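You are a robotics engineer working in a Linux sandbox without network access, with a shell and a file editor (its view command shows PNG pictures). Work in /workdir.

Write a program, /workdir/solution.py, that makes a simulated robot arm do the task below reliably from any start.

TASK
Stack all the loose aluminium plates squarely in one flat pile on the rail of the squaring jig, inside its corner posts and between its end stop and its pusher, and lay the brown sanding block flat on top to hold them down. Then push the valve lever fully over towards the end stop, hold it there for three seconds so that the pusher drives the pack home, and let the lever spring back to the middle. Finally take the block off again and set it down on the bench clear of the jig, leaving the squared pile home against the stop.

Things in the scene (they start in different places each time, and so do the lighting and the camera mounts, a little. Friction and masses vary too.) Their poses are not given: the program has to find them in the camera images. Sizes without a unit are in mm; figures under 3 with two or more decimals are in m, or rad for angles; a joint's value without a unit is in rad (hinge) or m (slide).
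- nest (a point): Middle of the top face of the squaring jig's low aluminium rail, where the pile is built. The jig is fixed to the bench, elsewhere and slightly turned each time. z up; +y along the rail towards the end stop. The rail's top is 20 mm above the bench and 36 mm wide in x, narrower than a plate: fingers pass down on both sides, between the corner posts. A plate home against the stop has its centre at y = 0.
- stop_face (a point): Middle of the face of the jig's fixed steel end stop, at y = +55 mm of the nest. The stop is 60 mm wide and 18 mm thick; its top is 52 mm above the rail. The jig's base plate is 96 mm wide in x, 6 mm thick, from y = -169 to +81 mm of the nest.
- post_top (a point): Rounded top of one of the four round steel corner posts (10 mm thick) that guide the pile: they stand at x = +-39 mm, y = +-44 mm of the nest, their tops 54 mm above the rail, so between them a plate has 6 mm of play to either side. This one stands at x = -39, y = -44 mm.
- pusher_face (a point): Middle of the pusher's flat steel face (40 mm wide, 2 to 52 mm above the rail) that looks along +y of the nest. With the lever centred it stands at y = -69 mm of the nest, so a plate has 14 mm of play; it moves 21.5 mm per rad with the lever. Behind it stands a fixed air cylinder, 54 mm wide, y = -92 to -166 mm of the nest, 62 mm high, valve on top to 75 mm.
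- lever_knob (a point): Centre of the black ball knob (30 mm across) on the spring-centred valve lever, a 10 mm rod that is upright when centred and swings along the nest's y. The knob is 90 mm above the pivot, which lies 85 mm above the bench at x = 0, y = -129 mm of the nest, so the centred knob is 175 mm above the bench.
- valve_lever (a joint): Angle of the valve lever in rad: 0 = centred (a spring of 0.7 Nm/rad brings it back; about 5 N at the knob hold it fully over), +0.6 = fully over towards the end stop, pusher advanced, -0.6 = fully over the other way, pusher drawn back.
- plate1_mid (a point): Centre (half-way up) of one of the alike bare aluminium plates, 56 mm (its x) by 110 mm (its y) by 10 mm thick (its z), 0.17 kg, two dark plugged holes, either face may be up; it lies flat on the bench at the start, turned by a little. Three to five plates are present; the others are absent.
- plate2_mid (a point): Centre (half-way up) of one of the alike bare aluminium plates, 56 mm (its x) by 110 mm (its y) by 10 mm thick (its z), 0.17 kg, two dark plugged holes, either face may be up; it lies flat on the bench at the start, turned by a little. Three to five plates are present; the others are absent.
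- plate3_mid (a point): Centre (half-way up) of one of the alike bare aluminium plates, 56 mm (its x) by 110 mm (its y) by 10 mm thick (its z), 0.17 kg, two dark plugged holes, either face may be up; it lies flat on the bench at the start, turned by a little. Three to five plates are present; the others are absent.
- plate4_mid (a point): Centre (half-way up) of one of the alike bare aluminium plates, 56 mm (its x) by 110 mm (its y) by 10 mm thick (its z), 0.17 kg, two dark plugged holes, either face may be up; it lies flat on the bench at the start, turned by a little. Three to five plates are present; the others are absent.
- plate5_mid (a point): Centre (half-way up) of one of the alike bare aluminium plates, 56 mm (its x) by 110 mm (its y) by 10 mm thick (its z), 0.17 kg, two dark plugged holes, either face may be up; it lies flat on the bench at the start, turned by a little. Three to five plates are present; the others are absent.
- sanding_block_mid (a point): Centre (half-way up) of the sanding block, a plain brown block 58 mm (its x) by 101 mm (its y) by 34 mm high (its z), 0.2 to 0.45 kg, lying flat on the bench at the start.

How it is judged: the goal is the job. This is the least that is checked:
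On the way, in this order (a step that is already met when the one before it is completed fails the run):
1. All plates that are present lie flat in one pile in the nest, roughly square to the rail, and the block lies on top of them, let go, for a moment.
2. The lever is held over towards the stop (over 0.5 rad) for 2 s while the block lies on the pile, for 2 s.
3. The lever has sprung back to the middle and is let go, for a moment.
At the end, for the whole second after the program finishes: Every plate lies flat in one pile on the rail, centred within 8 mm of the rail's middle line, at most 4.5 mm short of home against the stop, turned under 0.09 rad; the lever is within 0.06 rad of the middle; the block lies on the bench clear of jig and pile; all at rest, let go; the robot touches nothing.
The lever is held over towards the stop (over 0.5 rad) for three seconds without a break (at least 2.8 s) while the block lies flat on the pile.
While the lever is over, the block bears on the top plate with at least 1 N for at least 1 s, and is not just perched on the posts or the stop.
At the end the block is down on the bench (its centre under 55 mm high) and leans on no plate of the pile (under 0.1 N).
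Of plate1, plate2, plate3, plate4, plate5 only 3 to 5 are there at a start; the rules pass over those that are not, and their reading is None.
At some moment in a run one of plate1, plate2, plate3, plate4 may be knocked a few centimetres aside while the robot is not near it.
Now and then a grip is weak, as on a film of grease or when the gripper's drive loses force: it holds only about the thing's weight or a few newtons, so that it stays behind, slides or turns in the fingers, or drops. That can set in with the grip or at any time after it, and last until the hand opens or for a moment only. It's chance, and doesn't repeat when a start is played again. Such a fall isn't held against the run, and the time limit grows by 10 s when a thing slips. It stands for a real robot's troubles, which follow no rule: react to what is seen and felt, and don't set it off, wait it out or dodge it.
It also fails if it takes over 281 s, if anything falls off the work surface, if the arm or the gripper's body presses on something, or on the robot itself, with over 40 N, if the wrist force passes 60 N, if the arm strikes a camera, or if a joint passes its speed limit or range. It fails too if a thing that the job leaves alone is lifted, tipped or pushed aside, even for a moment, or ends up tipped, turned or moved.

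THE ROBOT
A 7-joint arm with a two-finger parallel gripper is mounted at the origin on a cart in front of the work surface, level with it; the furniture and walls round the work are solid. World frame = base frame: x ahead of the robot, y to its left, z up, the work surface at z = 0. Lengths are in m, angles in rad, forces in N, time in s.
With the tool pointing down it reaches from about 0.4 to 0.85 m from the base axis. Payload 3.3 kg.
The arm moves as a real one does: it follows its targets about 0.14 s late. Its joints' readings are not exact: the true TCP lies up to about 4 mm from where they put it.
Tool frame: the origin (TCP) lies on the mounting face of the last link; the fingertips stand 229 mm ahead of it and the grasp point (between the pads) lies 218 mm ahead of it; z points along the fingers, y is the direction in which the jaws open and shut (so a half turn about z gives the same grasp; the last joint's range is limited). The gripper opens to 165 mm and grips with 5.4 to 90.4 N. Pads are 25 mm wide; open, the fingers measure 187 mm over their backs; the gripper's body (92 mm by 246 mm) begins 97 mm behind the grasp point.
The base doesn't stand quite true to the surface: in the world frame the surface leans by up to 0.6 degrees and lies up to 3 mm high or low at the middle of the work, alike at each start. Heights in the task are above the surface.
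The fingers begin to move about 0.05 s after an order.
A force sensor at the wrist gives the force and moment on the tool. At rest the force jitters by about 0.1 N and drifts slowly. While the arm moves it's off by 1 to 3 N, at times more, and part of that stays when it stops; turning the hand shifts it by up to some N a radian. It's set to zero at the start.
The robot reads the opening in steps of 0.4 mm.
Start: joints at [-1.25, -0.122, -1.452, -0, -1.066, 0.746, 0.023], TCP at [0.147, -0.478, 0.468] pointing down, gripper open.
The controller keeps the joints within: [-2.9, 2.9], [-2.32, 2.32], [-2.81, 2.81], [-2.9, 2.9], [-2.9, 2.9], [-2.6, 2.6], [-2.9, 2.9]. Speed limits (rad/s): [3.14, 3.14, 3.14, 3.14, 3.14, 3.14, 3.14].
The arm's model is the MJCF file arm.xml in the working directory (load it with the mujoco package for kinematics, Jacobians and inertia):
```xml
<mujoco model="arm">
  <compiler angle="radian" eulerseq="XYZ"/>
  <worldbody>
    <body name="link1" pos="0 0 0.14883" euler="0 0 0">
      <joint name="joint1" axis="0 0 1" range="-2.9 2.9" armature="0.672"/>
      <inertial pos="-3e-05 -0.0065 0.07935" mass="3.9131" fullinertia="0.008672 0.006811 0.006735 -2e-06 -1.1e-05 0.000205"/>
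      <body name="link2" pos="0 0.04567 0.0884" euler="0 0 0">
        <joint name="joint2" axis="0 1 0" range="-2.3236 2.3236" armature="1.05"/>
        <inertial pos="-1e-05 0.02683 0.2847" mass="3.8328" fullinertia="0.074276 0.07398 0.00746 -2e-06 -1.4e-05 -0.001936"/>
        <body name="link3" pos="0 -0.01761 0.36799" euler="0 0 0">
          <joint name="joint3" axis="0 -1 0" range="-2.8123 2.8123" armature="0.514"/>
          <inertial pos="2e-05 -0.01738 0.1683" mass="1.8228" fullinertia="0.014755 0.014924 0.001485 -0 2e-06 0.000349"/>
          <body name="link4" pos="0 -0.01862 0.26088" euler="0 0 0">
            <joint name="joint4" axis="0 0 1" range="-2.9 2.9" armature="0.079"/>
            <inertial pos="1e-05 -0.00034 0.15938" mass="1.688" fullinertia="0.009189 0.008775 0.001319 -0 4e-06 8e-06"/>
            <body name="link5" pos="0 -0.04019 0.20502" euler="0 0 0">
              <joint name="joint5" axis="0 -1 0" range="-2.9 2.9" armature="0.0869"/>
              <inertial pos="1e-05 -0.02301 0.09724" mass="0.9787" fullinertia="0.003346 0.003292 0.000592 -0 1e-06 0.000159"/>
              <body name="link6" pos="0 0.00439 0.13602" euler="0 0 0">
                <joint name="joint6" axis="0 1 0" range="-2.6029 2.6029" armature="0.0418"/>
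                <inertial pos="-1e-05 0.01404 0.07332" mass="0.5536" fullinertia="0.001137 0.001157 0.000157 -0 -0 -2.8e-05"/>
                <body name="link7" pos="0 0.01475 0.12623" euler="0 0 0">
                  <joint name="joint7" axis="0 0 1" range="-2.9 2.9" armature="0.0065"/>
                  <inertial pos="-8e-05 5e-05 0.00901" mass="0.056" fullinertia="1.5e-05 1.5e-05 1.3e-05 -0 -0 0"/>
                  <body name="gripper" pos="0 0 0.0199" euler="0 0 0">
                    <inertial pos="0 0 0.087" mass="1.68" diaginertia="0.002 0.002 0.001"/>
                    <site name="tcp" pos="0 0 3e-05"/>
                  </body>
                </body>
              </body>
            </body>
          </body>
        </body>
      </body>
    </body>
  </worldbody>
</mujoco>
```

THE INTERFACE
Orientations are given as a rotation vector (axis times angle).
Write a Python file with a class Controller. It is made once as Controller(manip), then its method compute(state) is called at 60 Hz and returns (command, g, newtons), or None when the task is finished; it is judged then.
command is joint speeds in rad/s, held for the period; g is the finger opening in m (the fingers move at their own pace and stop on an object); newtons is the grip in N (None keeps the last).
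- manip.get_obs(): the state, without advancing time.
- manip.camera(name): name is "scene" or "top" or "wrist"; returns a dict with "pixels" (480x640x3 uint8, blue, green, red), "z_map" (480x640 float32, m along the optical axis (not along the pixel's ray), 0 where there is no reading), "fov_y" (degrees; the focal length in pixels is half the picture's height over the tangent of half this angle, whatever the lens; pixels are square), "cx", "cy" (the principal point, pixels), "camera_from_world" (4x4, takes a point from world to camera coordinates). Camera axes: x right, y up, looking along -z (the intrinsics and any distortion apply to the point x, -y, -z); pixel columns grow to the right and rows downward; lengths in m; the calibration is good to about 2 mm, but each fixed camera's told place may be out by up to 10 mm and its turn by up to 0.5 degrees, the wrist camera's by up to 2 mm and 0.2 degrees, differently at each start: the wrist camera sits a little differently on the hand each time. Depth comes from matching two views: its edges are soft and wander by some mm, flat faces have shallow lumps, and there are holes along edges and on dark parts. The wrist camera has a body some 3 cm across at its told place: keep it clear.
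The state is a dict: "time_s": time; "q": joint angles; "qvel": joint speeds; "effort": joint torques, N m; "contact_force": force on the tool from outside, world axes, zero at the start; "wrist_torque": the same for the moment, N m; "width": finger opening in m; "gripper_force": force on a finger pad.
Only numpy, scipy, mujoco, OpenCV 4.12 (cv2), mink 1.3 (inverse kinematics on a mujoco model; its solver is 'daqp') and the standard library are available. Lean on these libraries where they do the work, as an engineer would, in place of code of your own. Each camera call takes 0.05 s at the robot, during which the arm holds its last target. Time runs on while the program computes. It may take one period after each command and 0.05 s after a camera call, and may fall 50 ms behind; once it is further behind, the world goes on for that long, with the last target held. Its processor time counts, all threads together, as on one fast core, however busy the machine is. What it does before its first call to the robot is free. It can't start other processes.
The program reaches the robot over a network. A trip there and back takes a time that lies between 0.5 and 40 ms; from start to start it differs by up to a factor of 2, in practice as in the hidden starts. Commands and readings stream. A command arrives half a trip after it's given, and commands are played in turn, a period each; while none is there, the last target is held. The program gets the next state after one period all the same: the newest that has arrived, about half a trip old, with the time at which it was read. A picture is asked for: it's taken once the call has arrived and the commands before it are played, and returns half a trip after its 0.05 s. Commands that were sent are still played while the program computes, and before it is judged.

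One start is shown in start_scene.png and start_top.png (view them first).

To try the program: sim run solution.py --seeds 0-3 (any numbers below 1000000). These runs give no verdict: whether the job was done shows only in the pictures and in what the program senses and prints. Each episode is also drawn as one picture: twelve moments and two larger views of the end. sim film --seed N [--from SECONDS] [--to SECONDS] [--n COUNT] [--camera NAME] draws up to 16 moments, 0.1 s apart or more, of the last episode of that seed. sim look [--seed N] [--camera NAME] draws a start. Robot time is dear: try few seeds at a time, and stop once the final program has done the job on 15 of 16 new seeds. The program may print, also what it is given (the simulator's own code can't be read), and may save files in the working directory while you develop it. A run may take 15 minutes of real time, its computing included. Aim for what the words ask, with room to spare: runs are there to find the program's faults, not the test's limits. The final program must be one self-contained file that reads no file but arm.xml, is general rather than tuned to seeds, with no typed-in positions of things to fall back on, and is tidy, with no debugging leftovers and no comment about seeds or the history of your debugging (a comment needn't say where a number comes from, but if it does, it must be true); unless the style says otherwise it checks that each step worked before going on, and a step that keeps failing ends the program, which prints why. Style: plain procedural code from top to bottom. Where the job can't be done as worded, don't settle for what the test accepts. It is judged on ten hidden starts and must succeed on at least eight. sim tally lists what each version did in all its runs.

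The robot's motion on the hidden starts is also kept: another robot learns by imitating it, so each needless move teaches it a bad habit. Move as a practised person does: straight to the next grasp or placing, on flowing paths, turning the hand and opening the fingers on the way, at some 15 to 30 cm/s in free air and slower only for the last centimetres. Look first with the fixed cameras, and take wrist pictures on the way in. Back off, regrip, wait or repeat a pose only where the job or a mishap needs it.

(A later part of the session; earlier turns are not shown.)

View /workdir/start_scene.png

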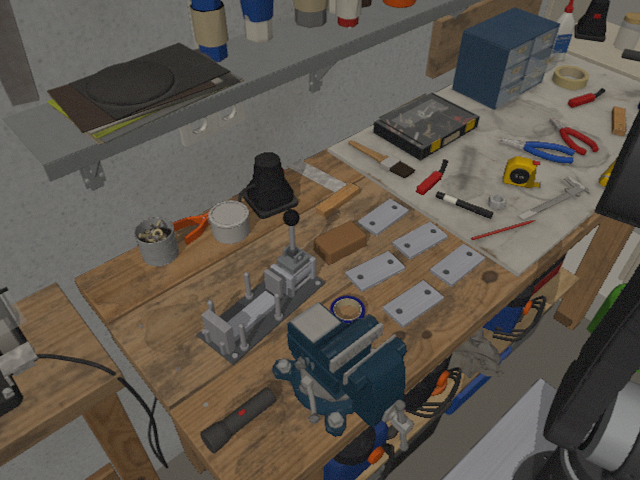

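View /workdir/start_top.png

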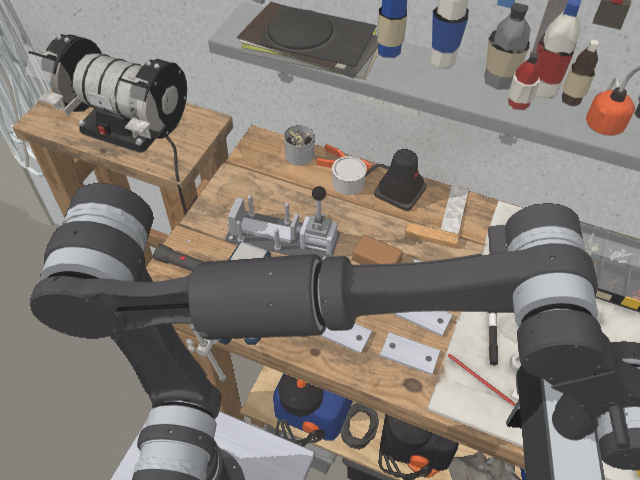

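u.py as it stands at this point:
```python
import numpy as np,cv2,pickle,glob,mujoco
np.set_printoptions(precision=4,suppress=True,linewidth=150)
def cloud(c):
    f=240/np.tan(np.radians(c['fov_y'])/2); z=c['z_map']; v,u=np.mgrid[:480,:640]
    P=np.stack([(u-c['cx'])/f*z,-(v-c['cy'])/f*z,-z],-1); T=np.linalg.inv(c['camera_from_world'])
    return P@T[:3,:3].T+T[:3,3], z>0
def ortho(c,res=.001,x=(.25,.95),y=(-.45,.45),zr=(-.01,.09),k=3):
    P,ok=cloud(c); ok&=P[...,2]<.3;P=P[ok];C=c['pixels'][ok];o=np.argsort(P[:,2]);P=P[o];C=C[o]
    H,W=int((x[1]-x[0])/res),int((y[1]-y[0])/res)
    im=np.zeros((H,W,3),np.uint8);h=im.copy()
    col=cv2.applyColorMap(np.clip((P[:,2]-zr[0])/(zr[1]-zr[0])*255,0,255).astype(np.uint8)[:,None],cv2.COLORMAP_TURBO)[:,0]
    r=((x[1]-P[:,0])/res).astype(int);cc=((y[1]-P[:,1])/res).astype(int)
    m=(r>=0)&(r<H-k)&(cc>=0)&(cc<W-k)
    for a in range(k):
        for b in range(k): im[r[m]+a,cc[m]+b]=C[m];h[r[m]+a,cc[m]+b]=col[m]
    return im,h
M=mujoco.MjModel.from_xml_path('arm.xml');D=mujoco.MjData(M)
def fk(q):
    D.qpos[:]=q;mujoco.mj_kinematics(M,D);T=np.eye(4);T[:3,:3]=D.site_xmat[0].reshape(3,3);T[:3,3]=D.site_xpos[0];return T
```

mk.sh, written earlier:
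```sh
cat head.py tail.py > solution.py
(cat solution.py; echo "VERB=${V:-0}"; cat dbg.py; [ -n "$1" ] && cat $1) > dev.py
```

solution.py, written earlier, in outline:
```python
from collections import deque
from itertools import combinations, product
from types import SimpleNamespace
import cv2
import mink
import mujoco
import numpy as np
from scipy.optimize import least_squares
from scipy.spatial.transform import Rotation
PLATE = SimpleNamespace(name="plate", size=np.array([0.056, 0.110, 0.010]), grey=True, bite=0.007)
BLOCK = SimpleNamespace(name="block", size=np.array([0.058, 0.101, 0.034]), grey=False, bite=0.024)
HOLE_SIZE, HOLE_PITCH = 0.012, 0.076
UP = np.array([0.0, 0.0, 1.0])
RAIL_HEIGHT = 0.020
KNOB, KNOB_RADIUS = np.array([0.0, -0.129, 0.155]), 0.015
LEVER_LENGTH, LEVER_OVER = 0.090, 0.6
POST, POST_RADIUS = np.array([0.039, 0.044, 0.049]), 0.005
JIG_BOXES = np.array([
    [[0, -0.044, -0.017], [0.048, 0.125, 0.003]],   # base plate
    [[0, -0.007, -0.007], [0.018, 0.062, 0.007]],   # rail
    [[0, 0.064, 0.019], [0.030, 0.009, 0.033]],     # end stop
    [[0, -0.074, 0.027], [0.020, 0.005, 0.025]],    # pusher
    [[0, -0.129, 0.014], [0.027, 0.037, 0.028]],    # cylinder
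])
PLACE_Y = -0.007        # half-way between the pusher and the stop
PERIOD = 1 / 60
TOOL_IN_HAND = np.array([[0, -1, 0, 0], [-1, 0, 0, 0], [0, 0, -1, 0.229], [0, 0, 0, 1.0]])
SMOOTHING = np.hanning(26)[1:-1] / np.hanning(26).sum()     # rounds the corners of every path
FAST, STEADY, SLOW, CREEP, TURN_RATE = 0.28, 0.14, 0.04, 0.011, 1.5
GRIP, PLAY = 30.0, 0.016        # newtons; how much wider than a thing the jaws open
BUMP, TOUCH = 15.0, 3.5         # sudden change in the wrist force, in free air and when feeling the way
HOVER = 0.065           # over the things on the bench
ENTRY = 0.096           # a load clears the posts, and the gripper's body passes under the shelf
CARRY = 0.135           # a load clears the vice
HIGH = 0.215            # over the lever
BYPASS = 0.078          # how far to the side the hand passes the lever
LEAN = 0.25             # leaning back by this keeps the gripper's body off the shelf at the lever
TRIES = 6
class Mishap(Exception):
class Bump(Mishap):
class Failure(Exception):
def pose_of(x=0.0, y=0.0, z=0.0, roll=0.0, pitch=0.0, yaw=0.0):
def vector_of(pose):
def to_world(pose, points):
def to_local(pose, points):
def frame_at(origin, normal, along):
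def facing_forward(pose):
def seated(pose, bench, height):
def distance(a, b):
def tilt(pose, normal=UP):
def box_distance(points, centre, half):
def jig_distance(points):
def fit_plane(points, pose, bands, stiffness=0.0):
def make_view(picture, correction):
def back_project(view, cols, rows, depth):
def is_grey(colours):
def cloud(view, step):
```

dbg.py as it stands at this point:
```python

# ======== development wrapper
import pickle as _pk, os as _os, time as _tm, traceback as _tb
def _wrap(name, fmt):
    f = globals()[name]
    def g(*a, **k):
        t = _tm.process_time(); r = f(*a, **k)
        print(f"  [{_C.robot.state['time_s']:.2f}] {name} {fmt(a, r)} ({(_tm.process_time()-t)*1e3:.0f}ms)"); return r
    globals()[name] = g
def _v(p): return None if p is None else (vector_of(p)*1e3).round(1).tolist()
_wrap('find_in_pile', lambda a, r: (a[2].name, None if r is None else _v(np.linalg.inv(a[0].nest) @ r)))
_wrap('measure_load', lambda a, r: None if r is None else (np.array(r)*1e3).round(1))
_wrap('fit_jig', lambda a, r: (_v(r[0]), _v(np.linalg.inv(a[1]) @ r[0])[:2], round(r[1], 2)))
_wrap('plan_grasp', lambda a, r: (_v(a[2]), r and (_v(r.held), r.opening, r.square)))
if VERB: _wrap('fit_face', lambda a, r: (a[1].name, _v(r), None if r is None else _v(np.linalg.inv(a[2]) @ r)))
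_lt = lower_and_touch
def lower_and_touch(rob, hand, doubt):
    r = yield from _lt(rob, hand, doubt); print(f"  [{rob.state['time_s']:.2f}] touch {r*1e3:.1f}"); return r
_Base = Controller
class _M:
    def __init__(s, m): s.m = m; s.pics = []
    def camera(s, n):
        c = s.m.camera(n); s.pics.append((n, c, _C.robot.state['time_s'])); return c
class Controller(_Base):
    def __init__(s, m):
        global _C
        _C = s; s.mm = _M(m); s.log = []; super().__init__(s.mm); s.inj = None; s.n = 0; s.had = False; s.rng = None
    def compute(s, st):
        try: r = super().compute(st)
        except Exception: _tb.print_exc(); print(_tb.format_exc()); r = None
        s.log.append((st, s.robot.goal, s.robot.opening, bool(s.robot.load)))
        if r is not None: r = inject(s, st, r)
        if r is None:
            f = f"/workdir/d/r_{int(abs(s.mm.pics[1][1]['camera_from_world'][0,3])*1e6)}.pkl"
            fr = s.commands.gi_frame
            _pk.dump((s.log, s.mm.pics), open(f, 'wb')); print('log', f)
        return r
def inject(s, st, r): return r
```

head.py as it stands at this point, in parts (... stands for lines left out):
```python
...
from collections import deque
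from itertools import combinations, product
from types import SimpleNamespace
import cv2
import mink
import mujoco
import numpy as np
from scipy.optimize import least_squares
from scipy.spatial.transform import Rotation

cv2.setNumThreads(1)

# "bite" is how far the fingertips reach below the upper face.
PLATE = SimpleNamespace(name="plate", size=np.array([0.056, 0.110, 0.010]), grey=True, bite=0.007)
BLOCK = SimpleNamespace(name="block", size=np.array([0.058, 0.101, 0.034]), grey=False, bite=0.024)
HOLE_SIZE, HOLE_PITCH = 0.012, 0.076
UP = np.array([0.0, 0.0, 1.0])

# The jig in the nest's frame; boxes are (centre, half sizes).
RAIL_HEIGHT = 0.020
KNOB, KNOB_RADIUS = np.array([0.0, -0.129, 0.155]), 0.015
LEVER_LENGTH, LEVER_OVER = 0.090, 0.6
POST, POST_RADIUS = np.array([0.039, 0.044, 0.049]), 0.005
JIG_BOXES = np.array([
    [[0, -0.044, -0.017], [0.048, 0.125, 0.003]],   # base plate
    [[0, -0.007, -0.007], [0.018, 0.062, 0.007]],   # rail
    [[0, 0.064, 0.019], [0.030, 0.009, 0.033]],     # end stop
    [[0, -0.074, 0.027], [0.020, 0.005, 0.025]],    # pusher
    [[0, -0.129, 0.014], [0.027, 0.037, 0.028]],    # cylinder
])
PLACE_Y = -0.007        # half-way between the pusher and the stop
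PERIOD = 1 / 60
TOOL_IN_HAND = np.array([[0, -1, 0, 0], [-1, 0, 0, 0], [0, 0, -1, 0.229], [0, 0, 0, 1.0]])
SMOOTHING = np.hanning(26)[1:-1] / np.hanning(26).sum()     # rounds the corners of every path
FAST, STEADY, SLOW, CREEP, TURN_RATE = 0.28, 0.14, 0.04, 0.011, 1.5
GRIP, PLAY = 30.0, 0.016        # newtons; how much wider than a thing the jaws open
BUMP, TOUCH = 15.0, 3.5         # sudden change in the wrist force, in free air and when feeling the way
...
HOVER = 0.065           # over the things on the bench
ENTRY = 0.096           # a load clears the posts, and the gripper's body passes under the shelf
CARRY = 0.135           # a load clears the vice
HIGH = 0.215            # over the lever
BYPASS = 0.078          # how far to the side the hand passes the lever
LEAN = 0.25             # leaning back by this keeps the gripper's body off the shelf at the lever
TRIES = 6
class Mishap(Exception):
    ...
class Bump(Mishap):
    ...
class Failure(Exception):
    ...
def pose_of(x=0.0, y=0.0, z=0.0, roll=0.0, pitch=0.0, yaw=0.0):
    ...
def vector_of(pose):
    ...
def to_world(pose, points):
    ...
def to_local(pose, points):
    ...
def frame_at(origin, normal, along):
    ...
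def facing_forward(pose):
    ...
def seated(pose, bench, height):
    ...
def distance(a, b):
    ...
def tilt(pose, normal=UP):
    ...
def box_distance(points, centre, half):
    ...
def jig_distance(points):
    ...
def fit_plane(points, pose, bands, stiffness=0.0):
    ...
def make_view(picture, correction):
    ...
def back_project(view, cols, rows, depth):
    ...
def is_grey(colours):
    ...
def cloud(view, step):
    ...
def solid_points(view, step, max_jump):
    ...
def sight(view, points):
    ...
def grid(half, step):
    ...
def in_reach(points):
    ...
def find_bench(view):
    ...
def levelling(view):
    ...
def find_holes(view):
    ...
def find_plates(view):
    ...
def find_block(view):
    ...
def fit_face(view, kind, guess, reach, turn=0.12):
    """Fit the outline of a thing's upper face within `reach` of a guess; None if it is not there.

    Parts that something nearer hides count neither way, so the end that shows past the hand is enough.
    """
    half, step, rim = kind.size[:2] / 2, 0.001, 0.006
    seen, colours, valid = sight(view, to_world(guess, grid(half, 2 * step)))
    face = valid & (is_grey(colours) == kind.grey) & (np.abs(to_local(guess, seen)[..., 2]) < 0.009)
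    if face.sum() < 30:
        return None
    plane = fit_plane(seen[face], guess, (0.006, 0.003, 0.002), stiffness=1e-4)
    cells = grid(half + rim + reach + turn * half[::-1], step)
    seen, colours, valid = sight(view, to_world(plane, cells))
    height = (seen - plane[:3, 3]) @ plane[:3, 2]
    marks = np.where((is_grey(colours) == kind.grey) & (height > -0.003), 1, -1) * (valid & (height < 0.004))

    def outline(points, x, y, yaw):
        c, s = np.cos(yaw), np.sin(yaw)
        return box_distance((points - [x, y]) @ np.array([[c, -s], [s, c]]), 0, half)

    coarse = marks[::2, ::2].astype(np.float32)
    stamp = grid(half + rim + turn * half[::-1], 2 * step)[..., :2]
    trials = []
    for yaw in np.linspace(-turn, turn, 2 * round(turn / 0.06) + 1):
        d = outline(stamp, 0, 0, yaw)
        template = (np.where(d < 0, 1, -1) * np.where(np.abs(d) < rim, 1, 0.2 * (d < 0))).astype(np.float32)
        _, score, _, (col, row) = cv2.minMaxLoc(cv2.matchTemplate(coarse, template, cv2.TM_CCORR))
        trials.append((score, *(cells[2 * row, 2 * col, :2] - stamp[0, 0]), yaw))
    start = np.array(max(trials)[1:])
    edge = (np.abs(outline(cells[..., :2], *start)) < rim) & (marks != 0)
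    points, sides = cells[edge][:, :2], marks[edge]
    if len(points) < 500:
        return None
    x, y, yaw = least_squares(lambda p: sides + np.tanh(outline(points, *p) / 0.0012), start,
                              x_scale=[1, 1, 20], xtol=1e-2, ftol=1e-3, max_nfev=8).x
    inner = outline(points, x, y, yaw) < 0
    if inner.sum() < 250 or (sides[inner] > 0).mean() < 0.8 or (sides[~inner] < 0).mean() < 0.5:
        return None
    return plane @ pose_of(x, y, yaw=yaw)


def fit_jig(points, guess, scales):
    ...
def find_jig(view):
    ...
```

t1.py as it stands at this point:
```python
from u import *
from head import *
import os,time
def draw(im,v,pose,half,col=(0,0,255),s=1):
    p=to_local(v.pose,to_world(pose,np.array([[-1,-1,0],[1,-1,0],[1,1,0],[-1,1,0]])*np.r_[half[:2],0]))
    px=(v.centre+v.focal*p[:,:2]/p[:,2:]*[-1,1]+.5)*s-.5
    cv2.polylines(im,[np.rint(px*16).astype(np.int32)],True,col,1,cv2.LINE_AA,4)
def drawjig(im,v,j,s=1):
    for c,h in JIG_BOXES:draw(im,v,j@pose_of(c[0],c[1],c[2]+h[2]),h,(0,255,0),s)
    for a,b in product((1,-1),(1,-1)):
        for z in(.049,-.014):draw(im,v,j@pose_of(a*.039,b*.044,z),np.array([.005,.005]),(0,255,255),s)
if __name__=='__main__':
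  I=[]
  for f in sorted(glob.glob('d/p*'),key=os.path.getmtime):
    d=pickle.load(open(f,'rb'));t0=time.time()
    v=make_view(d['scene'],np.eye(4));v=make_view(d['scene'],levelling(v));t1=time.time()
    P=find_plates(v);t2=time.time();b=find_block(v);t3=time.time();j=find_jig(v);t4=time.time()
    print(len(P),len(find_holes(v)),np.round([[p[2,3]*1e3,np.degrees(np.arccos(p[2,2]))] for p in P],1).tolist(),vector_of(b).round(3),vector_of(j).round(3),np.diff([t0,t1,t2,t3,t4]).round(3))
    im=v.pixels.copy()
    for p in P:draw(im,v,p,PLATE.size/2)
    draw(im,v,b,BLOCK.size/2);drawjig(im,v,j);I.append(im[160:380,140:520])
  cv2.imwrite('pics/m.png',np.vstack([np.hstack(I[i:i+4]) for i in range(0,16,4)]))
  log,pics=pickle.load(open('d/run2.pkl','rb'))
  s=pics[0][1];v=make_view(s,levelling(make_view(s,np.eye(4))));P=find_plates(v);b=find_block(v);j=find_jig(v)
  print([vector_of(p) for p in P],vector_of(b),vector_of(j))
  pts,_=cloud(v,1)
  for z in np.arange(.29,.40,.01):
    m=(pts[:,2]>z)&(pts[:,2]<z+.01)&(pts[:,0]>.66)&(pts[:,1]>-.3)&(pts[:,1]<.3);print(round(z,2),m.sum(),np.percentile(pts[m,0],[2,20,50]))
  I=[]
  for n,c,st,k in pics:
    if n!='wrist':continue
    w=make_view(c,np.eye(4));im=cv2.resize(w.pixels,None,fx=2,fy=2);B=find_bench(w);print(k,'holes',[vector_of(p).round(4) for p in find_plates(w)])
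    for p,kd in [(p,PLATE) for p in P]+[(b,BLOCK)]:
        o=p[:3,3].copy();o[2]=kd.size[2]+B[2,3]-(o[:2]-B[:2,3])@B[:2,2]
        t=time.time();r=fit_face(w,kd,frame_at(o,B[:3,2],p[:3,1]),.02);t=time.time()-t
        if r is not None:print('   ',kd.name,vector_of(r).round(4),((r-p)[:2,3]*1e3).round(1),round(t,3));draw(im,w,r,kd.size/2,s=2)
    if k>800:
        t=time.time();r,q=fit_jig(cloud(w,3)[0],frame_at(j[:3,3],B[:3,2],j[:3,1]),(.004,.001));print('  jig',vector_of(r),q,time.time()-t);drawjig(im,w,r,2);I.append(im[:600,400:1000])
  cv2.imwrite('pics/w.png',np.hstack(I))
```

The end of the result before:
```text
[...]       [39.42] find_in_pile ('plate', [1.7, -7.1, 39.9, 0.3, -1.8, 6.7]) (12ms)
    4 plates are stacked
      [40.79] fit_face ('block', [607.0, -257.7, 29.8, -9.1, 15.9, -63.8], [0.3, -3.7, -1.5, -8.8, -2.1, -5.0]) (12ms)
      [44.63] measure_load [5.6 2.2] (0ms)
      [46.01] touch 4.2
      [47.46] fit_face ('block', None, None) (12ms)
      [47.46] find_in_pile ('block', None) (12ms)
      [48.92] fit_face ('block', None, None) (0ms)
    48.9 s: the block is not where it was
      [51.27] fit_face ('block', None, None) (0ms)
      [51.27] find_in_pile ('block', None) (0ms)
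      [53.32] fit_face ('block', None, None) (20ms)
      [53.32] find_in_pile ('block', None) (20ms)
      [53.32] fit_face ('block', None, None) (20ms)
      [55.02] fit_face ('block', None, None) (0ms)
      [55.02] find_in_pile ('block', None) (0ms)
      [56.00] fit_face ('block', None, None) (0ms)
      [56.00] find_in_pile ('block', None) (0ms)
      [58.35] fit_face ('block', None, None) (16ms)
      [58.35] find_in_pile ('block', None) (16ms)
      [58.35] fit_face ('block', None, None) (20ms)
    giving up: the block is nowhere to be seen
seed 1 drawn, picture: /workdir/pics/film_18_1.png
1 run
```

```bash
cd /workdir; wc -l head.py tail.py; ls -la d/r_*; sim film --seed 1 --from 45.5 --to 48 --n 8 --camera wrist
```

View /workdir/pics/film_18_1.png

```text
  365 head.py
  743 tail.py
 1108 total
-rw-r--r-- 1 agent agent 67108864 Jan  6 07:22 d/r_179085.pkl
picture: /workdir/pics/part_0_1.png
```

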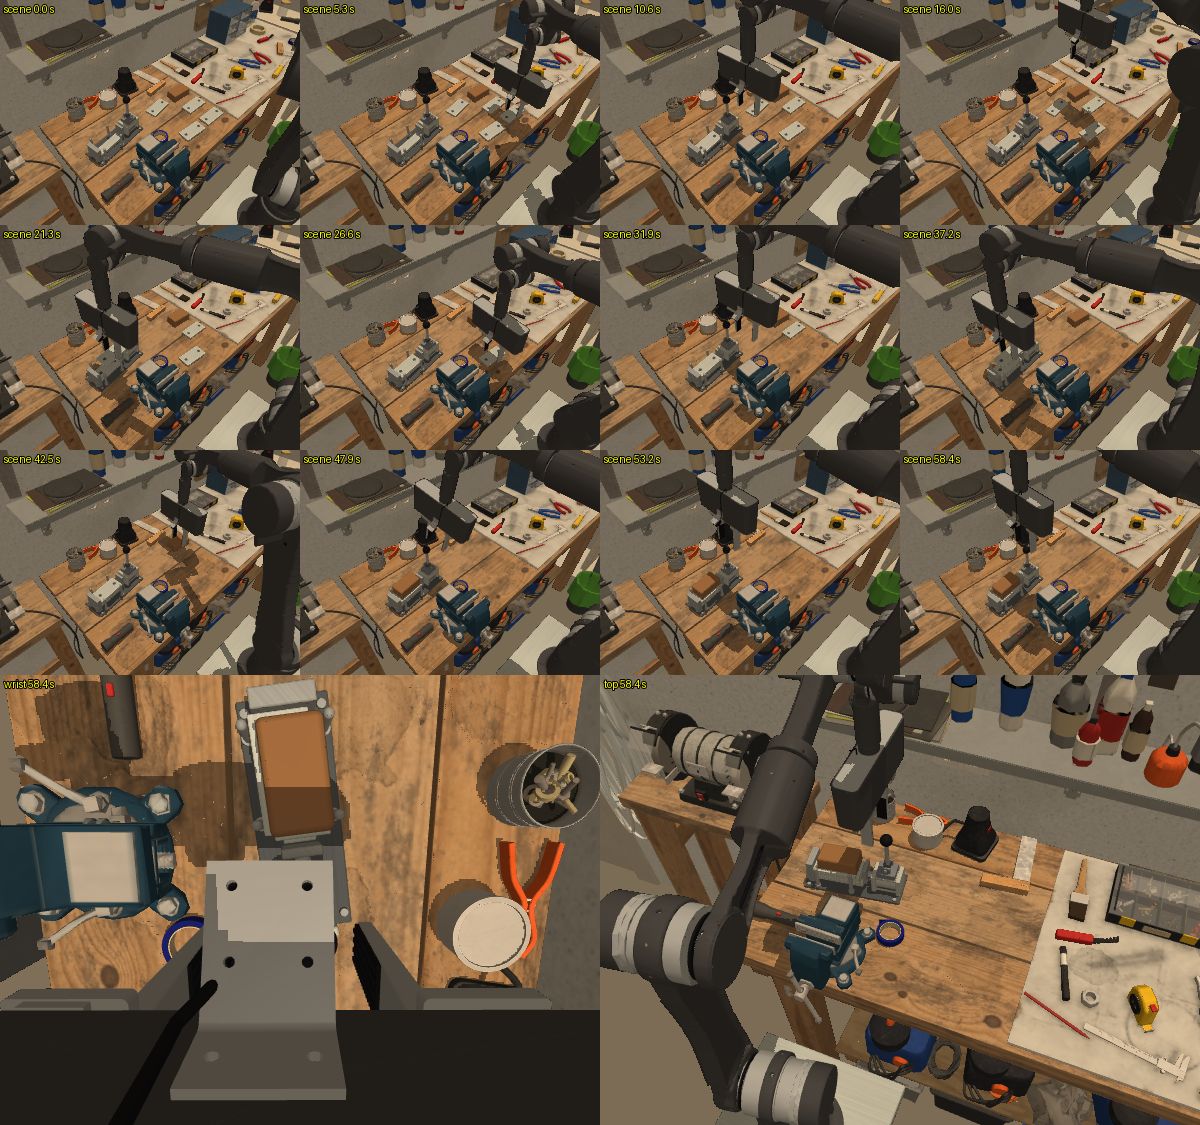

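```bash
cd /workdir; rm d/r_*; python - <<'E'
s=open('dbg.py').read()
s=s.replace("_pk.dump((s.log, s.mm.pics), open(f, 'wb')); print('log', f)","""_pk.dump(s.log, open(f, 'wb')); print('log', f)
            for i in range(0, len(s.mm.pics), 20): _pk.dump(s.mm.pics[i:i+20], open(f + f'.{i//20}', 'wb'))""")
open('dbg.py','w').write(s)
s=open('head.py').read()
s=s.replace("(height > -0.003), 1, -1)","(height > -kind.bevel), 1, -1)")
s=s.replace('grey=True, bite=0.007','grey=True, bite=0.007, bevel=0.003').replace('grey=False, bite=0.024','grey=False, bite=0.024, bevel=0.007')
s=s.replace('# "bite" is how far the fingertips reach below the upper face.','# Below the upper face, the fingertips reach down by "bite" and the outline is taken at "bevel".')
open('head.py','w').write(s)
E
V=0 sh mk.sh; sim run dev.py --seeds 1;  cat > lg.py <<'E'
import sys
from u import *
from solution import *
log=pickle.load(open(f'd/r_{sys.argv[1]}.pkl','rb'))
for i,(st,g,o,l) in enumerate(log):
  if float(sys.argv[2])<=st['time_s']<=float(sys.argv[3]) and i%int(sys.argv[4])==0:
    h=vector_of(fk(st['q'])@TOOL_IN_HAND);g=h if g is None else g
    print(round(st['time_s'],2),(h[:3]*1e3).round(1),((h-g)*1e3).round(1),st['contact_force'].round(1),round(st['width']*1e3,1),round(st['gripper_force'],1),l)
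E
python lg.py 179085 0 0.6 2;python lg.py 179085 3 4.8 4; python lg.py 179085 11.5 13.4 4
```

```text
seed 1: ran (48.67 s, 0.25 s of it while the program computed)
  peaks (forces smoothed over 0.04 s; joint_speed as a share of its limit): {'wrist_N': 11.86, 'joint_speed': 0.39}
  printed:
    Traceback (most recent call last):
      File "/workdir/dev.py", line 1138, in compute
        try: r = super().compute(st)
                 ~~~~~~~~~~~~~~~^^^^
      File "/workdir/dev.py", line 1105, in compute
        return next(self.commands, None)
      File "/workdir/dev.py", line 1084, in do_job
        yield from insist(rob, job, lay_block)
      File "/workdir/dev.py", line 1061, in insist
        return (yield from step(rob, job))
                ^^^^^^^^^^^^^^^^^^^^^^^^^
      File "/workdir/dev.py", line 937, in lay_block
        easy = not job.searching and is_easy(job, BLOCK, job.block)
                                     ~~~~~~~^^^^^^^^^^^^^^^^^^^^^^^
      File "/workdir/dev.py", line 448, in is_easy
        grasp, points = square_grasp(kind, pose_of(*pose[:2, 3], kind.size[2], yaw=vector_of(pose)[5])), obstacles(job, pose)
                                                    ~~~~^^^^^^^
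    TypeError: 'NoneType' object is not subscriptable
      [0.07] fit_jig ([603.6, 188.2, 20.0, -0.0, 0.0, 156.1], [2.1, -3.8], np.float64(0.89)) (80ms)
    found the jig, the block and 4 plates
      [7.11] fit_jig ([585.4, 192.5, 18.2, -2.4, 17.1, 135.2], [-2.4, -1.7], np.float64(0.96)) (44ms)
      [7.11] measure_load [2.1 2.8] (0ms)
      [8.79] touch 3.0
      [10.30] find_in_pile ('plate', [1.8, -7.0, 10.0, 0.5, -0.7, 13.5]) (16ms)
      [14.68] measure_load [3.  1.8] (0ms)
      [16.23] touch 3.8
      [17.67] find_in_pile ('plate', [1.8, -7.3, 20.0, 1.5, -2.1, -0.1]) (12ms)
      [22.49] measure_load [2.2 0.8] (0ms)
      [23.97] touch 3.0
      [25.32] find_in_pile ('plate', [1.9, -6.6, 29.9, 0.1, -0.1, 0.1]) (16ms)
      [30.45] measure_load [2.1 1.9] (0ms)
      [31.85] touch 2.9
      [33.14] find_in_pile ('plate', [1.6, -6.6, 39.9, 0.0, -1.7, 8.0]) (16ms)
    4 plates are stacked
      [38.37] measure_load [5.8 1.7] (0ms)
      [39.77] touch 4.1
      [41.23] find_in_pile ('block', [1.3, -6.4, 73.7, 8.2, -3.1, -24.7]) (12ms)
      [43.88] find_in_pile ('block', None) (20ms)
    Traceback (most recent call last):
      File "/workdir/dev.py", line 1138, in compute
        try: r = super().compute(st)
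                 ~~~~~~~~~~~~~~~^^^^
      File "/workdir/dev.py", line 1105, in compute
        return next(self.commands, None)
      File "/workdir/dev.py", line 1084, in do_job
        yield from insist(rob, job, lay_block)
      File "/workdir/dev.py", line 1061, in insist
        return (yield from step(rob, job))
                ^^^^^^^^^^^^^^^^^^^^^^^^^
      File "/workdir/dev.py", line 937, in lay_block
        easy = not job.searching and is_easy(job, BLOCK, job.block)
                                     ~~~~~~~^^^^^^^^^^^^^^^^^^^^^^^
      File "/workdir/dev.py", line 448, in is_easy
        grasp, points = square_grasp(kind, pose_of(*pose[:2, 3], kind.size[2], yaw=vector_of(pose)[5])), obstacles(job, pose)
                                                    ~~~~^^^^^^^
    TypeError: 'NoneType' object is not subscriptable
    
    log /workdir/d/r_179085.pkl
seed 1 drawn, picture: /workdir/pics/film_19_1.png
1 run
0.0 [ 146.8 -475.5  236.1] [0. 0. 0. 0. 0. 0.] [0. 0. 0.] 165.2 0.0 False
0.38 [ 146.8 -475.5  236.1] [0. 0. 0. 0. 0. 0.] [-0.2  0.1 -0.2] 165.2 0.0 False
0.41 [ 146.8 -475.5  236.1] [0. 0. 0. 0. 0. 0.] [-0.   0.1  0. ] 165.2 0.0 False
0.44 [ 146.8 -475.5  236.1] [ -4.8  -2.2   1.8   0.1   0.  -49.8] [-0.1 -0.  -0.1] 165.2 0.0 False
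0.47 [ 146.8 -475.5  236.1] [ -9.5  -4.4   3.6   0.3   0.  -99.7] [-0.1  0.1 -0.1] 165.2 0.0 False
0.51 [ 146.8 -475.5  236.1] [ -14.3   -6.6    5.4    0.4    0.1 -149.5] [0.  0.3 0.1] 163.3 0.0 False
0.54 [ 146.8 -475.5  236.1] [ -19.    -8.8    7.2    0.6    0.1 -199.3] [-0.1  0.2 -0. ] 158.0 0.0 False
0.57 [ 146.9 -475.5  236.1] [ -23.7  -10.9    9.     0.7    0.1 -248.5] [-0.   0.2  0.3] 150.8 0.0 False
3.0 [ 418.  -284.4   91.6] [ 16.2 -24.7  56.7  -8.6 -21.3   4. ] [-1.3  7.9  0.1] 71.8 0.0 False
3.07 [ 412.7 -273.4   80.2] [ 10.9 -14.2  52.2  -4.7 -12.9   6.1] [-4.2  6.9 -0.5] 71.8 0.0 False
3.13 [ 408.2 -266.1   68.6] [ 6.4 -6.8 40.6 -2.3 -6.7  6.5] [-4.   6.4  0.4] 71.8 0.0 False
3.2 [ 405.5 -262.2   57.9] [ 3.8 -3.7 30.7 -1.4 -3.5  9.5] [-1.8  5.9 -2.2] 71.8 0.0 False
3.33 [ 404.4 -260.8   44.3] [ 3.3 -5.2 20.3 -2.3 -4.9 19.8] [-3.2  5.9 -0.9] 71.8 0.0 False
3.39 [ 404.9 -261.3   40. ] [ 3.6 -5.8 20.7 -4.1 -6.6 18.7] [-2.3  4.6  0. ] 71.8 0.0 False
3.46 [ 405.2 -261.7   35.8] [ 3.8 -6.2 20.6 -5.3 -8.1 16.8] [-2.5  4.9  0.1] 71.8 0.0 False
3.52 [ 405.1 -261.9   32.3] [ 3.7 -6.3 19.8 -6.  -8.8 13.2] [-3.1  5.4 -0.6] 71.8 0.0 False
3.59 [ 404.4 -261.8   29.5] [ 3.1 -6.3 19.6 -6.3 -8.5  7.7] [-2.4  5.2 -0.7] 71.8 0.0 False
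3.66 [ 403.7 -260.9   26.4] [ 2.5 -5.4 19.1 -6.4 -7.2  2.5] [-2.5  5.3 -0.5] 71.8 0.0 False
3.73 [ 403.2 -259.3   22.9] [ 2.  -3.8 18.1 -5.3 -5.3 -0.9] [-2.   5.8 -0.7] 71.8 0.0 False
3.79 [ 403.3 -258.4   19.2] [ 2.1 -2.8 16.4 -5.  -4.9 -1.6] [-2.1  5.5 -0.2] 71.8 0.0 False
3.86 [ 403.7 -257.8   16. ] [ 2.5 -2.3 13.2 -5.2 -5.2 -0.7] [-2.6  5.3 -0.4] 71.8 0.0 False
3.92 [ 403.9 -257.5   13.1] [ 2.8 -2.  10.3 -5.5 -5.3  0.2] [-2.8  5.2 -0.7] 71.8 0.0 False
3.99 [ 404.1 -257.4   10.5] [ 2.9 -1.9  7.7 -5.6 -5.4  0.7] [-3.1  5.3 -0.3] 71.8 0.0 False
4.06 [ 404.  -257.4    8.3] [ 2.8 -1.9  5.5 -5.6 -5.3  0.7] [-2.2  5.5 -0.3] 71.8 0.0 False
4.12 [ 403.9 -257.5    6.7] [ 2.7 -2.   3.9 -5.6 -5.3  0.7] [-2.5  5.  -0.5] 71.8 0.0 False
4.19 [ 403.9 -257.6    5.8] [ 2.7 -2.1  3.  -5.7 -5.3  0.7] [-2.6  5.  -0.3] 71.8 0.0 False
4.26 [ 403.9 -257.8    5.5] [ 2.7 -2.2  2.7 -5.8 -5.5  0.6] [-2.4  4.9 -0.2] 71.8 0.0 False
4.33 [ 403.8 -258.     5.4] [ 2.7 -2.4  2.6 -5.9 -5.7  0.4] [-2.5  5.2 -0.2] 71.8 0.0 False
4.39 [ 403.8 -258.2    5.4] [ 2.6 -2.6  2.6 -6.  -5.9  0.1] [-2.7  5.2 -0.1] 71.8 0.0 False
4.46 [ 403.7 -258.4    5.4] [ 2.5 -2.8  2.6 -6.  -5.9 -0.3] [-2.7  5.  -0.1] 71.8 0.0 False
4.53 [ 403.6 -258.4    5.4] [ 2.5 -2.9  2.6 -6.1 -5.8 -0.2] [-2.4  5.1 -0.3] 71.8 0.0 False
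4.59 [ 403.6 -258.4    5.4] [ 2.5 -2.9  2.6 -6.1 -5.8 -0.2] [-2.6  5.  -0.4] 71.8 0.0 False
4.66 [ 403.6 -258.4    5.4] [ 2.4 -2.9  2.6 -6.1 -5.8 -0.1] [-2.6  5.  -0.3] 71.8 0.0 False
4.72 [ 403.6 -258.4    5.3] [ 2.4 -2.8  2.5 -6.  -5.8 -0. ] [-2.6  5.  -0.1] 61.2 0.0 False
4.79 [ 403.7 -258.4    5.3] [ 2.5 -2.8  2.5 -6.2 -5.9  0.8] [-2.7  5.   0.4] 55.2 30.0 False
11.51 [ 615.5 -121.8   43.6] [  5.1  -7.2  29.   -6.  -13.  -27.6] [-2.1  4.2 -0.6] 71.8 0.0 False
11.57 [ 614.7 -121.3   36.9] [  4.3  -6.7  25.5  -5.6 -10.8 -25.3] [-3.2  4.5 -0.6] 71.8 0.0 False
11.64 [ 613.7 -120.1   31.5] [  3.3  -5.5  22.6  -5.   -8.2 -21.1] [-3.1  4.1 -0.4] 71.8 0.0 False
11.71 [ 612.6 -118.5   27.1] [  2.2  -3.9  20.8  -4.   -5.3 -13.7] [-3.   4.2 -0.4] 71.8 0.0 False
11.78 [ 612.5 -117.1   23. ] [ 2.2 -2.5 19.4 -3.5 -5.1 -6.3] [-3.1  5.  -0.2] 71.8 0.0 False
11.84 [ 613.  -115.9   19.2] [ 2.8 -1.3 18.1 -3.4 -6.1 -0.7] [-3.1  4.4  0.8] 71.8 0.0 False
11.91 [ 613.4 -114.8   15.7] [ 3.1 -0.1 15.3 -3.3 -6.4  3.2] [-3.2  5.2  0.4] 71.8 0.0 False
11.97 [ 613.6 -113.8   12.6] [ 3.3  0.8 12.1 -2.9 -6.8  5.3] [-2.6  5.   0.2] 71.8 0.0 False
12.04 [ 613.6 -114.2    9.8] [ 3.3  0.5  9.3 -2.9 -7.   5. ] [-2.5  4.8 -0.1] 71.8 0.0 False
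12.11 [ 613.5 -114.4    7.3] [ 3.3  0.2  6.9 -3.  -7.1  4.6] [-2.9  4.9 -0.7] 71.8 0.0 False
12.18 [ 613.5 -114.5    5.4] [ 3.2  0.1  5.  -2.9 -7.1  4.1] [-3.2  5.  -0.3] 71.8 0.0 False
12.24 [ 613.4 -114.7    4.2] [ 3.2 -0.   3.7 -2.9 -7.1  3.6] [-3.1  5.1  0.1] 71.8 0.0 False
12.31 [ 613.5 -114.9    3.6] [ 3.2 -0.2  3.2 -3.  -7.3  3.1] [-3.  5. -0.] 71.8 0.0 False
12.38 [ 613.5 -115.1    3.4] [ 3.3 -0.5  3.  -3.  -7.6  2.5] [-3.1  4.7 -0. ] 71.8 0.0 False
12.44 [ 613.6 -115.4    3.4] [ 3.3 -0.7  3.  -3.1 -7.8  2. ] [-3.   4.7  0.4] 71.8 0.0 False
12.51 [ 613.6 -115.6    3.4] [ 3.3 -0.9  3.  -3.1 -7.9  1.6] [-3.2  4.9  0.5] 71.8 0.0 False
12.57 [ 613.6 -115.7    3.4] [ 3.3 -1.1  3.  -3.1 -7.9  1.3] [-3.1  5.   0.5] 71.8 0.0 False
12.64 [ 613.5 -115.8    3.4] [ 3.3 -1.2  2.9 -3.1 -7.9  1.1] [-3.2  5.   0.4] 71.8 0.0 False
12.71 [ 613.5 -115.9    3.3] [ 3.3 -1.2  2.9 -3.  -7.9  1. ] [-3.1  4.9  0.6] 71.8 0.0 False
12.78 [ 613.5 -115.9    3.3] [ 3.2 -1.3  2.9 -3.  -7.9  0.9] [-3.2  5.1  0.4] 67.7 0.0 False
12.84 [ 613.5 -116.     3.3] [ 3.2 -1.3  2.8 -3.  -7.9  0.6] [-2.   6.5  1.8] 54.8 30.6 False
12.91 [ 613.7 -116.     3.3] [ 3.4 -1.4  2.8 -3.2 -8.4  0.3] [-2.8  5.   0.5] 54.4 29.7 False
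12.97 [ 613.7 -116.     3.3] [ 3.3 -1.4 -6.4 -3.2 -8.5  0.3] [-2.7  4.9  0.5] 54.4 29.7 True
13.04 [ 613.7 -116.     3.3] [  3.1  -1.4 -15.6  -3.2  -8.5   0.3] [-2.8  5.   0.6] 54.4 29.7 True
13.11 [ 613.7 -116.     3.3] [  3.   -1.4 -24.8  -3.2  -8.5   0.3] [-2.9  5.1  0.7] 54.4 29.7 True
13.18 [ 613.7 -116.     3.3] [  2.8  -1.4 -34.1  -3.2  -8.5   0.3] [-2.8  5.   0.5] 54.4 29.7 True
13.24 [ 613.3 -115.9    4.1] [  2.2  -1.4 -42.5  -3.   -7.5   0.2] [-1.5  5.2 -3.4] 54.4 29.5 True
13.31 [ 611.1 -115.6    8.9] [ -0.1  -1.  -46.9  -2.   -1.6   0.2] [-2.3  5.6 -3.5] 54.4 29.5 True
13.38 [ 610.2 -115.5   17. ] [  3.6  -7.8 -47.9  -1.5   1.2   2.1] [-3.7  5.8 -2.5] 54.4 29.5 True
```

```bash
cd /workdir; python lg.py 179085 41 48.7 6; cat > pv.py <<'E'
import sys
from u import *
def load(n): return [p for f in sorted(glob.glob(f'd/r_{n}.pkl.*')) for p in pickle.load(open(f,'rb'))]
if __name__=='__main__':
  P=[p for p in load(sys.argv[1]) if float(sys.argv[2])<=p[2]<=float(sys.argv[3])][:9]
  I=[cv2.putText(p[1]['pixels'].copy(),f'{p[0]} {p[2]:.1f}',(5,470),0,.8,(0,255,255),2) for p in P];I+=[I[0]*0]*(-len(I)%3)
  cv2.imwrite('pics/m.png',np.vstack([np.hstack(I[i:i+3]) for i in range(0,len(I),3)]))
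E
python pv.py 179085 33 50
```

View /workdir/pics/m.png

```text
41.01 [612.   66.5 168.8] [ -0.8  38.3   5.3  -2.2 -11.6   4.8] [-2.5  6.   0.5] 74.1 0.0 False
41.11 [613.5  46.7 168.5] [  0.7  18.5   5.   -3.3 -11.3   2.3] [-3.1  4.9  0.7] 74.1 0.0 False
41.21 [614.5  30.8 167.8] [  1.7   2.7   4.4  -7.8 -10.3  -2.1] [-3.1  1.6 -0.3] 74.1 0.0 False
41.38 [615.1  27.4 167.3] [ 2.3 -0.8  3.8 -1.9 -8.9  0.4] [-3.6  4.6  0.3] 43.1 0.0 False
41.48 [615.3  27.6 167.1] [ 2.5 -0.6  3.7 -1.3 -8.6  1.2] [-3.8  4.7  0.3] 17.0 0.0 False
41.58 [615.3  27.8 167. ] [ 2.7 -1.5  3.6 -1.2 -8.3  1.6] [-3.7  4.8  0. ] 2.3 0.0 False
41.67 [615.4  28.2 166.9] [ 3.6 -7.7  3.5 -1.  -8.1  2.3] [-3.7  4.9 -0.2] 0.4 0.0 False
41.77 [615.4  28.7 166.8] [  4.6 -14.1   3.7  -0.8  -8.    2.8] [-3.5  4.9 -0. ] 0.4 0.0 False
41.88 [615.3  29.5 166.8] [  5.5 -20.3   4.3  -0.5  -8.    0.5] [-3.3  4.4 -0.1] 0.4 0.0 False
41.98 [615.3  32.4 166.9] [  6.4 -24.5   5.5  -1.3  -8.2  -1.5] [-3.2  4.3  0.3] 0.4 0.0 False
42.08 [615.1  38.8 167.1] [  7.2 -24.9   7.5  -0.9  -8.8  -1. ] [-3.9  3.8  0.5] 0.4 0.0 False
42.17 [614.3  45.5 166.9] [  7.3 -24.8   9.7  -1.4  -9.4  -0.4] [-3.2  3.6  1.4] 0.4 0.5 False
42.27 [612.9  52.5 165.8] [  6.9 -24.3  11.5  -1.7  -9.2   0. ] [-1.9  3.2  2.1] 0.4 0.8 False
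42.38 [611.4  59.4 164.1] [  6.3 -23.7  13.   -1.8  -8.5   0.3] [-2.9  3.   2. ] 0.4 1.0 False
42.48 [610.2  66.2 161.9] [  5.1 -17.   10.8  -1.9  -8.2   0.4] [-2.5  1.7  1.9] 0.4 1.2 False
42.58 [609.4  71.2 159.4] [  4.4 -12.9   8.9  -4.7  -8.6   0.3] [-3.4  1.4  3.3] 0.4 1.5 False
42.67 [608.6  77.1 157.1] [ 3.7 -7.9  7.1 -3.2 -8.6  0.6] [-3.9  1.8  3.2] 0.4 1.7 False
42.77 [608.1  80.7 155.6] [ 3.4 -5.1  6.2 -2.2 -8.7  0.8] [-3.6  1.1  3. ] 0.4 1.8 False
42.88 [607.8  82.4 154.9] [ 3.3 -4.3  6.2 -1.7 -8.8  0.8] [-3.9  1.1  3.2] 0.4 1.8 False
42.98 [607.7  83.6 154.3] [ 3.3 -4.1  6.3 -1.3 -8.9  0.6] [-3.8  1.   3.6] 0.4 1.8 False
43.08 [607.6  84.6 153.8] [ 3.3 -3.9  6.4 -1.1 -9.1  0.6] [-4.1  0.5  3.6] 0.4 1.8 False
43.17 [607.5  85.6 153.3] [ 3.3 -3.8  6.5 -0.8 -9.2  0.6] [-4.1  1.4  3.9] 0.4 1.9 False
43.27 [607.4  86.5 152.7] [ 3.3 -3.7  6.6 -0.6 -9.4  0.7] [-4.2  0.7  3.8] 0.4 1.9 False
43.38 [607.3  87.5 151.9] [ 3.4 -3.6  6.4 -0.6 -9.3  0.7] [-4.   0.5  4. ] 0.4 2.0 False
43.48 [607.2  88.4 151. ] [ 3.4 -3.6  6.2 -0.6 -9.2  0.8] [-3.7  0.7  4. ] 0.4 2.1 False
43.58 [607.1  89.2 150.2] [ 3.5 -3.6  6.1 -0.7 -9.   0.7] [-3.7  0.4  3.8] 0.4 2.1 False
43.67 [607.   90.2 149.5] [ 3.5 -3.6  5.9 -0.6 -8.8  0.8] [-3.8  0.1  4. ] 0.4 2.2 False
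43.77 [607.   90.4 149.1] [ 3.6 -4.2  6.2 -1.6 -9.1  0.5] [-4.2 -1.6  6.2] 0.4 3.1 False
43.88 [607.1  90.5 148.8] [ 0.  0. -0.  0.  0.  0.] [-4.6 -3.2  7.8] 0.4 3.7 False
44.03 [607.2  90.4 148.5] [ 0.1 -0.1 -0.3 -1.4 -0.4 -0.3] [-4.8 -1.7  5.5] 0.4 3.1 False
44.13 [607.2  90.3 148.5] [ 0.2 -0.2 -0.3 -1.6 -0.6  0.7] [-5.  -0.3  4.3] 0.4 2.4 False
44.23 [607.2  90.3 148.5] [ 0.2 -0.2 -0.3 -1.6 -0.6  1.1] [-5.1 -0.1  4.2] 0.4 2.2 False
44.33 [607.3  90.3 148.5] [ 0.2 -0.2 -0.3 -1.6 -0.6  1.4] [-5.3  0.   4. ] 0.4 2.2 False
44.43 [607.3  90.3 148.5] [ 0.2 -0.2 -0.3 -1.6 -0.6  1.5] [-5.4 -0.   4.2] 0.4 2.2 False
44.53 [607.3  90.3 148.5] [ 0.2 -0.2 -0.3 -1.6 -0.6  1.5] [-5.2  0.1  4.2] 0.4 2.2 False
44.63 [607.3  90.3 148.5] [ 0.2 -0.2 -0.3 -1.6 -0.6  1.5] [-5.4 -0.1  4.1] 0.4 2.2 False
44.73 [607.3  90.3 148.5] [ 0.2 -0.2 -0.3 -1.6 -0.6  1.5] [-5.2 -0.1  4.2] 0.4 2.2 False
44.83 [607.3  90.3 148.5] [ 0.2 -0.2 -0.3 -1.6 -0.6  1.5] [-5.5  0.   4.1] 0.4 2.2 False
44.93 [607.3  90.3 148.5] [ 0.2 -0.2 -0.3 -1.6 -0.6  1.5] [-5.3 -0.1  4.1] 0.4 2.2 False
45.03 [607.3  90.3 148.5] [ 0.2 -0.2 -0.3 -1.6 -0.6  1.5] [-5.4 -0.1  4.1] 0.4 2.2 False
45.13 [607.3  90.3 148.5] [ 0.2 -0.2 -0.3 -1.6 -0.6  1.5] [-5.3 -0.1  4.2] 0.4 2.2 False
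45.23 [607.3  90.3 148.5] [ 0.2 -0.2 -0.3 -1.6 -0.6  1.5] [-5.5 -0.   4.3] 0.4 2.2 False
45.33 [607.3  90.3 148.5] [ 0.2 -0.2 -0.3 -1.6 -0.6  1.5] [-5.6 -0.1  4.1] 0.4 2.2 False
45.43 [607.3  90.3 148.5] [ 0.2 -0.2 -0.3 -1.6 -0.6  1.5] [-5.5 -0.2  4.1] 0.4 2.2 False
45.53 [607.3  90.3 148.5] [ 0.2 -0.2 -0.3 -1.6 -0.6  1.5] [-5.3 -0.2  4.1] 0.4 2.2 False
45.63 [607.3  90.3 148.5] [ 0.2 -0.2 -0.3 -1.6 -0.6  1.5] [-5.4 -0.   4. ] 0.4 2.2 False
45.73 [607.3  90.3 148.5] [ 0.2 -0.2 -0.3 -1.6 -0.6  1.5] [-5.3 -0.3  4. ] 0.4 2.2 False
45.83 [607.3  90.3 148.5] [ 0.2 -0.2 -0.3 -1.6 -0.6  1.5] [-5.3 -0.1  4. ] 0.4 2.2 False
45.93 [607.3  90.3 148.5] [ 0.2 -0.2 -0.3 -1.6 -0.6  1.5] [-5.4 -0.   4.1] 0.4 2.2 False
46.03 [607.3  90.3 148.5] [ 0.2 -0.2 -0.3 -1.6 -0.6  1.5] [-5.3 -0.   4.1] 0.4 2.2 False
46.13 [607.3  90.3 148.5] [ 0.2 -0.2 -0.3 -1.6 -0.6  1.5] [-5.6 -0.1  4.1] 0.4 2.2 False
46.23 [607.3  90.3 148.5] [ 0.2 -0.2 -0.3 -1.6 -0.6  1.5] [-5.4  0.   4.2] 0.4 2.2 False
46.33 [607.3  90.3 148.5] [ 0.2 -0.2 -0.3 -1.6 -0.6  1.5] [-5.3 -0.1  4.3] 0.4 2.2 False
46.43 [607.3  90.3 148.5] [ 0.2 -0.2 -0.3 -1.6 -0.6  1.5] [-5.5 -0.2  4. ] 0.4 2.2 False
46.53 [607.3  90.3 148.5] [ 0.2 -0.2 -0.3 -1.6 -0.6  1.5] [-5.5 -0.   4.1] 0.4 2.2 False
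46.63 [607.3  90.3 148.5] [ 0.2 -0.2 -0.3 -1.6 -0.6  1.5] [-5.5 -0.1  4.1] 0.4 2.2 False
46.73 [607.3  90.3 148.5] [ 0.2 -0.2 -0.3 -1.6 -0.6  1.5] [-5.5 -0.3  4.1] 0.4 2.2 False
46.83 [607.3  90.3 148.5] [ 0.2 -0.2 -0.3 -1.6 -0.6  1.5] [-5.4 -0.3  4.1] 0.4 2.2 False
46.93 [607.3  90.3 148.5] [ 0.2 -0.2 -0.3 -1.6 -0.6  1.5] [-5.4 -0.1  4.3] 0.4 2.2 False
47.03 [613.2  91.2 150.4] [  6.1   0.7   1.6   0.7 -15.4   0.1] [3.3 1.  1.5] 14.7 2.3 False
47.13 [610.8  91.4 150. ] [ 3.8  0.9  1.1  0.8 -9.2  2.3] [-5.6  1.3 -1.1] 40.1 0.0 False
47.23 [609.6  95.8 149.7] [ 2.5  5.3  0.9  6.1 -7.   6.1] [-4.4  8.6  0.2] 65.4 0.0 False
```

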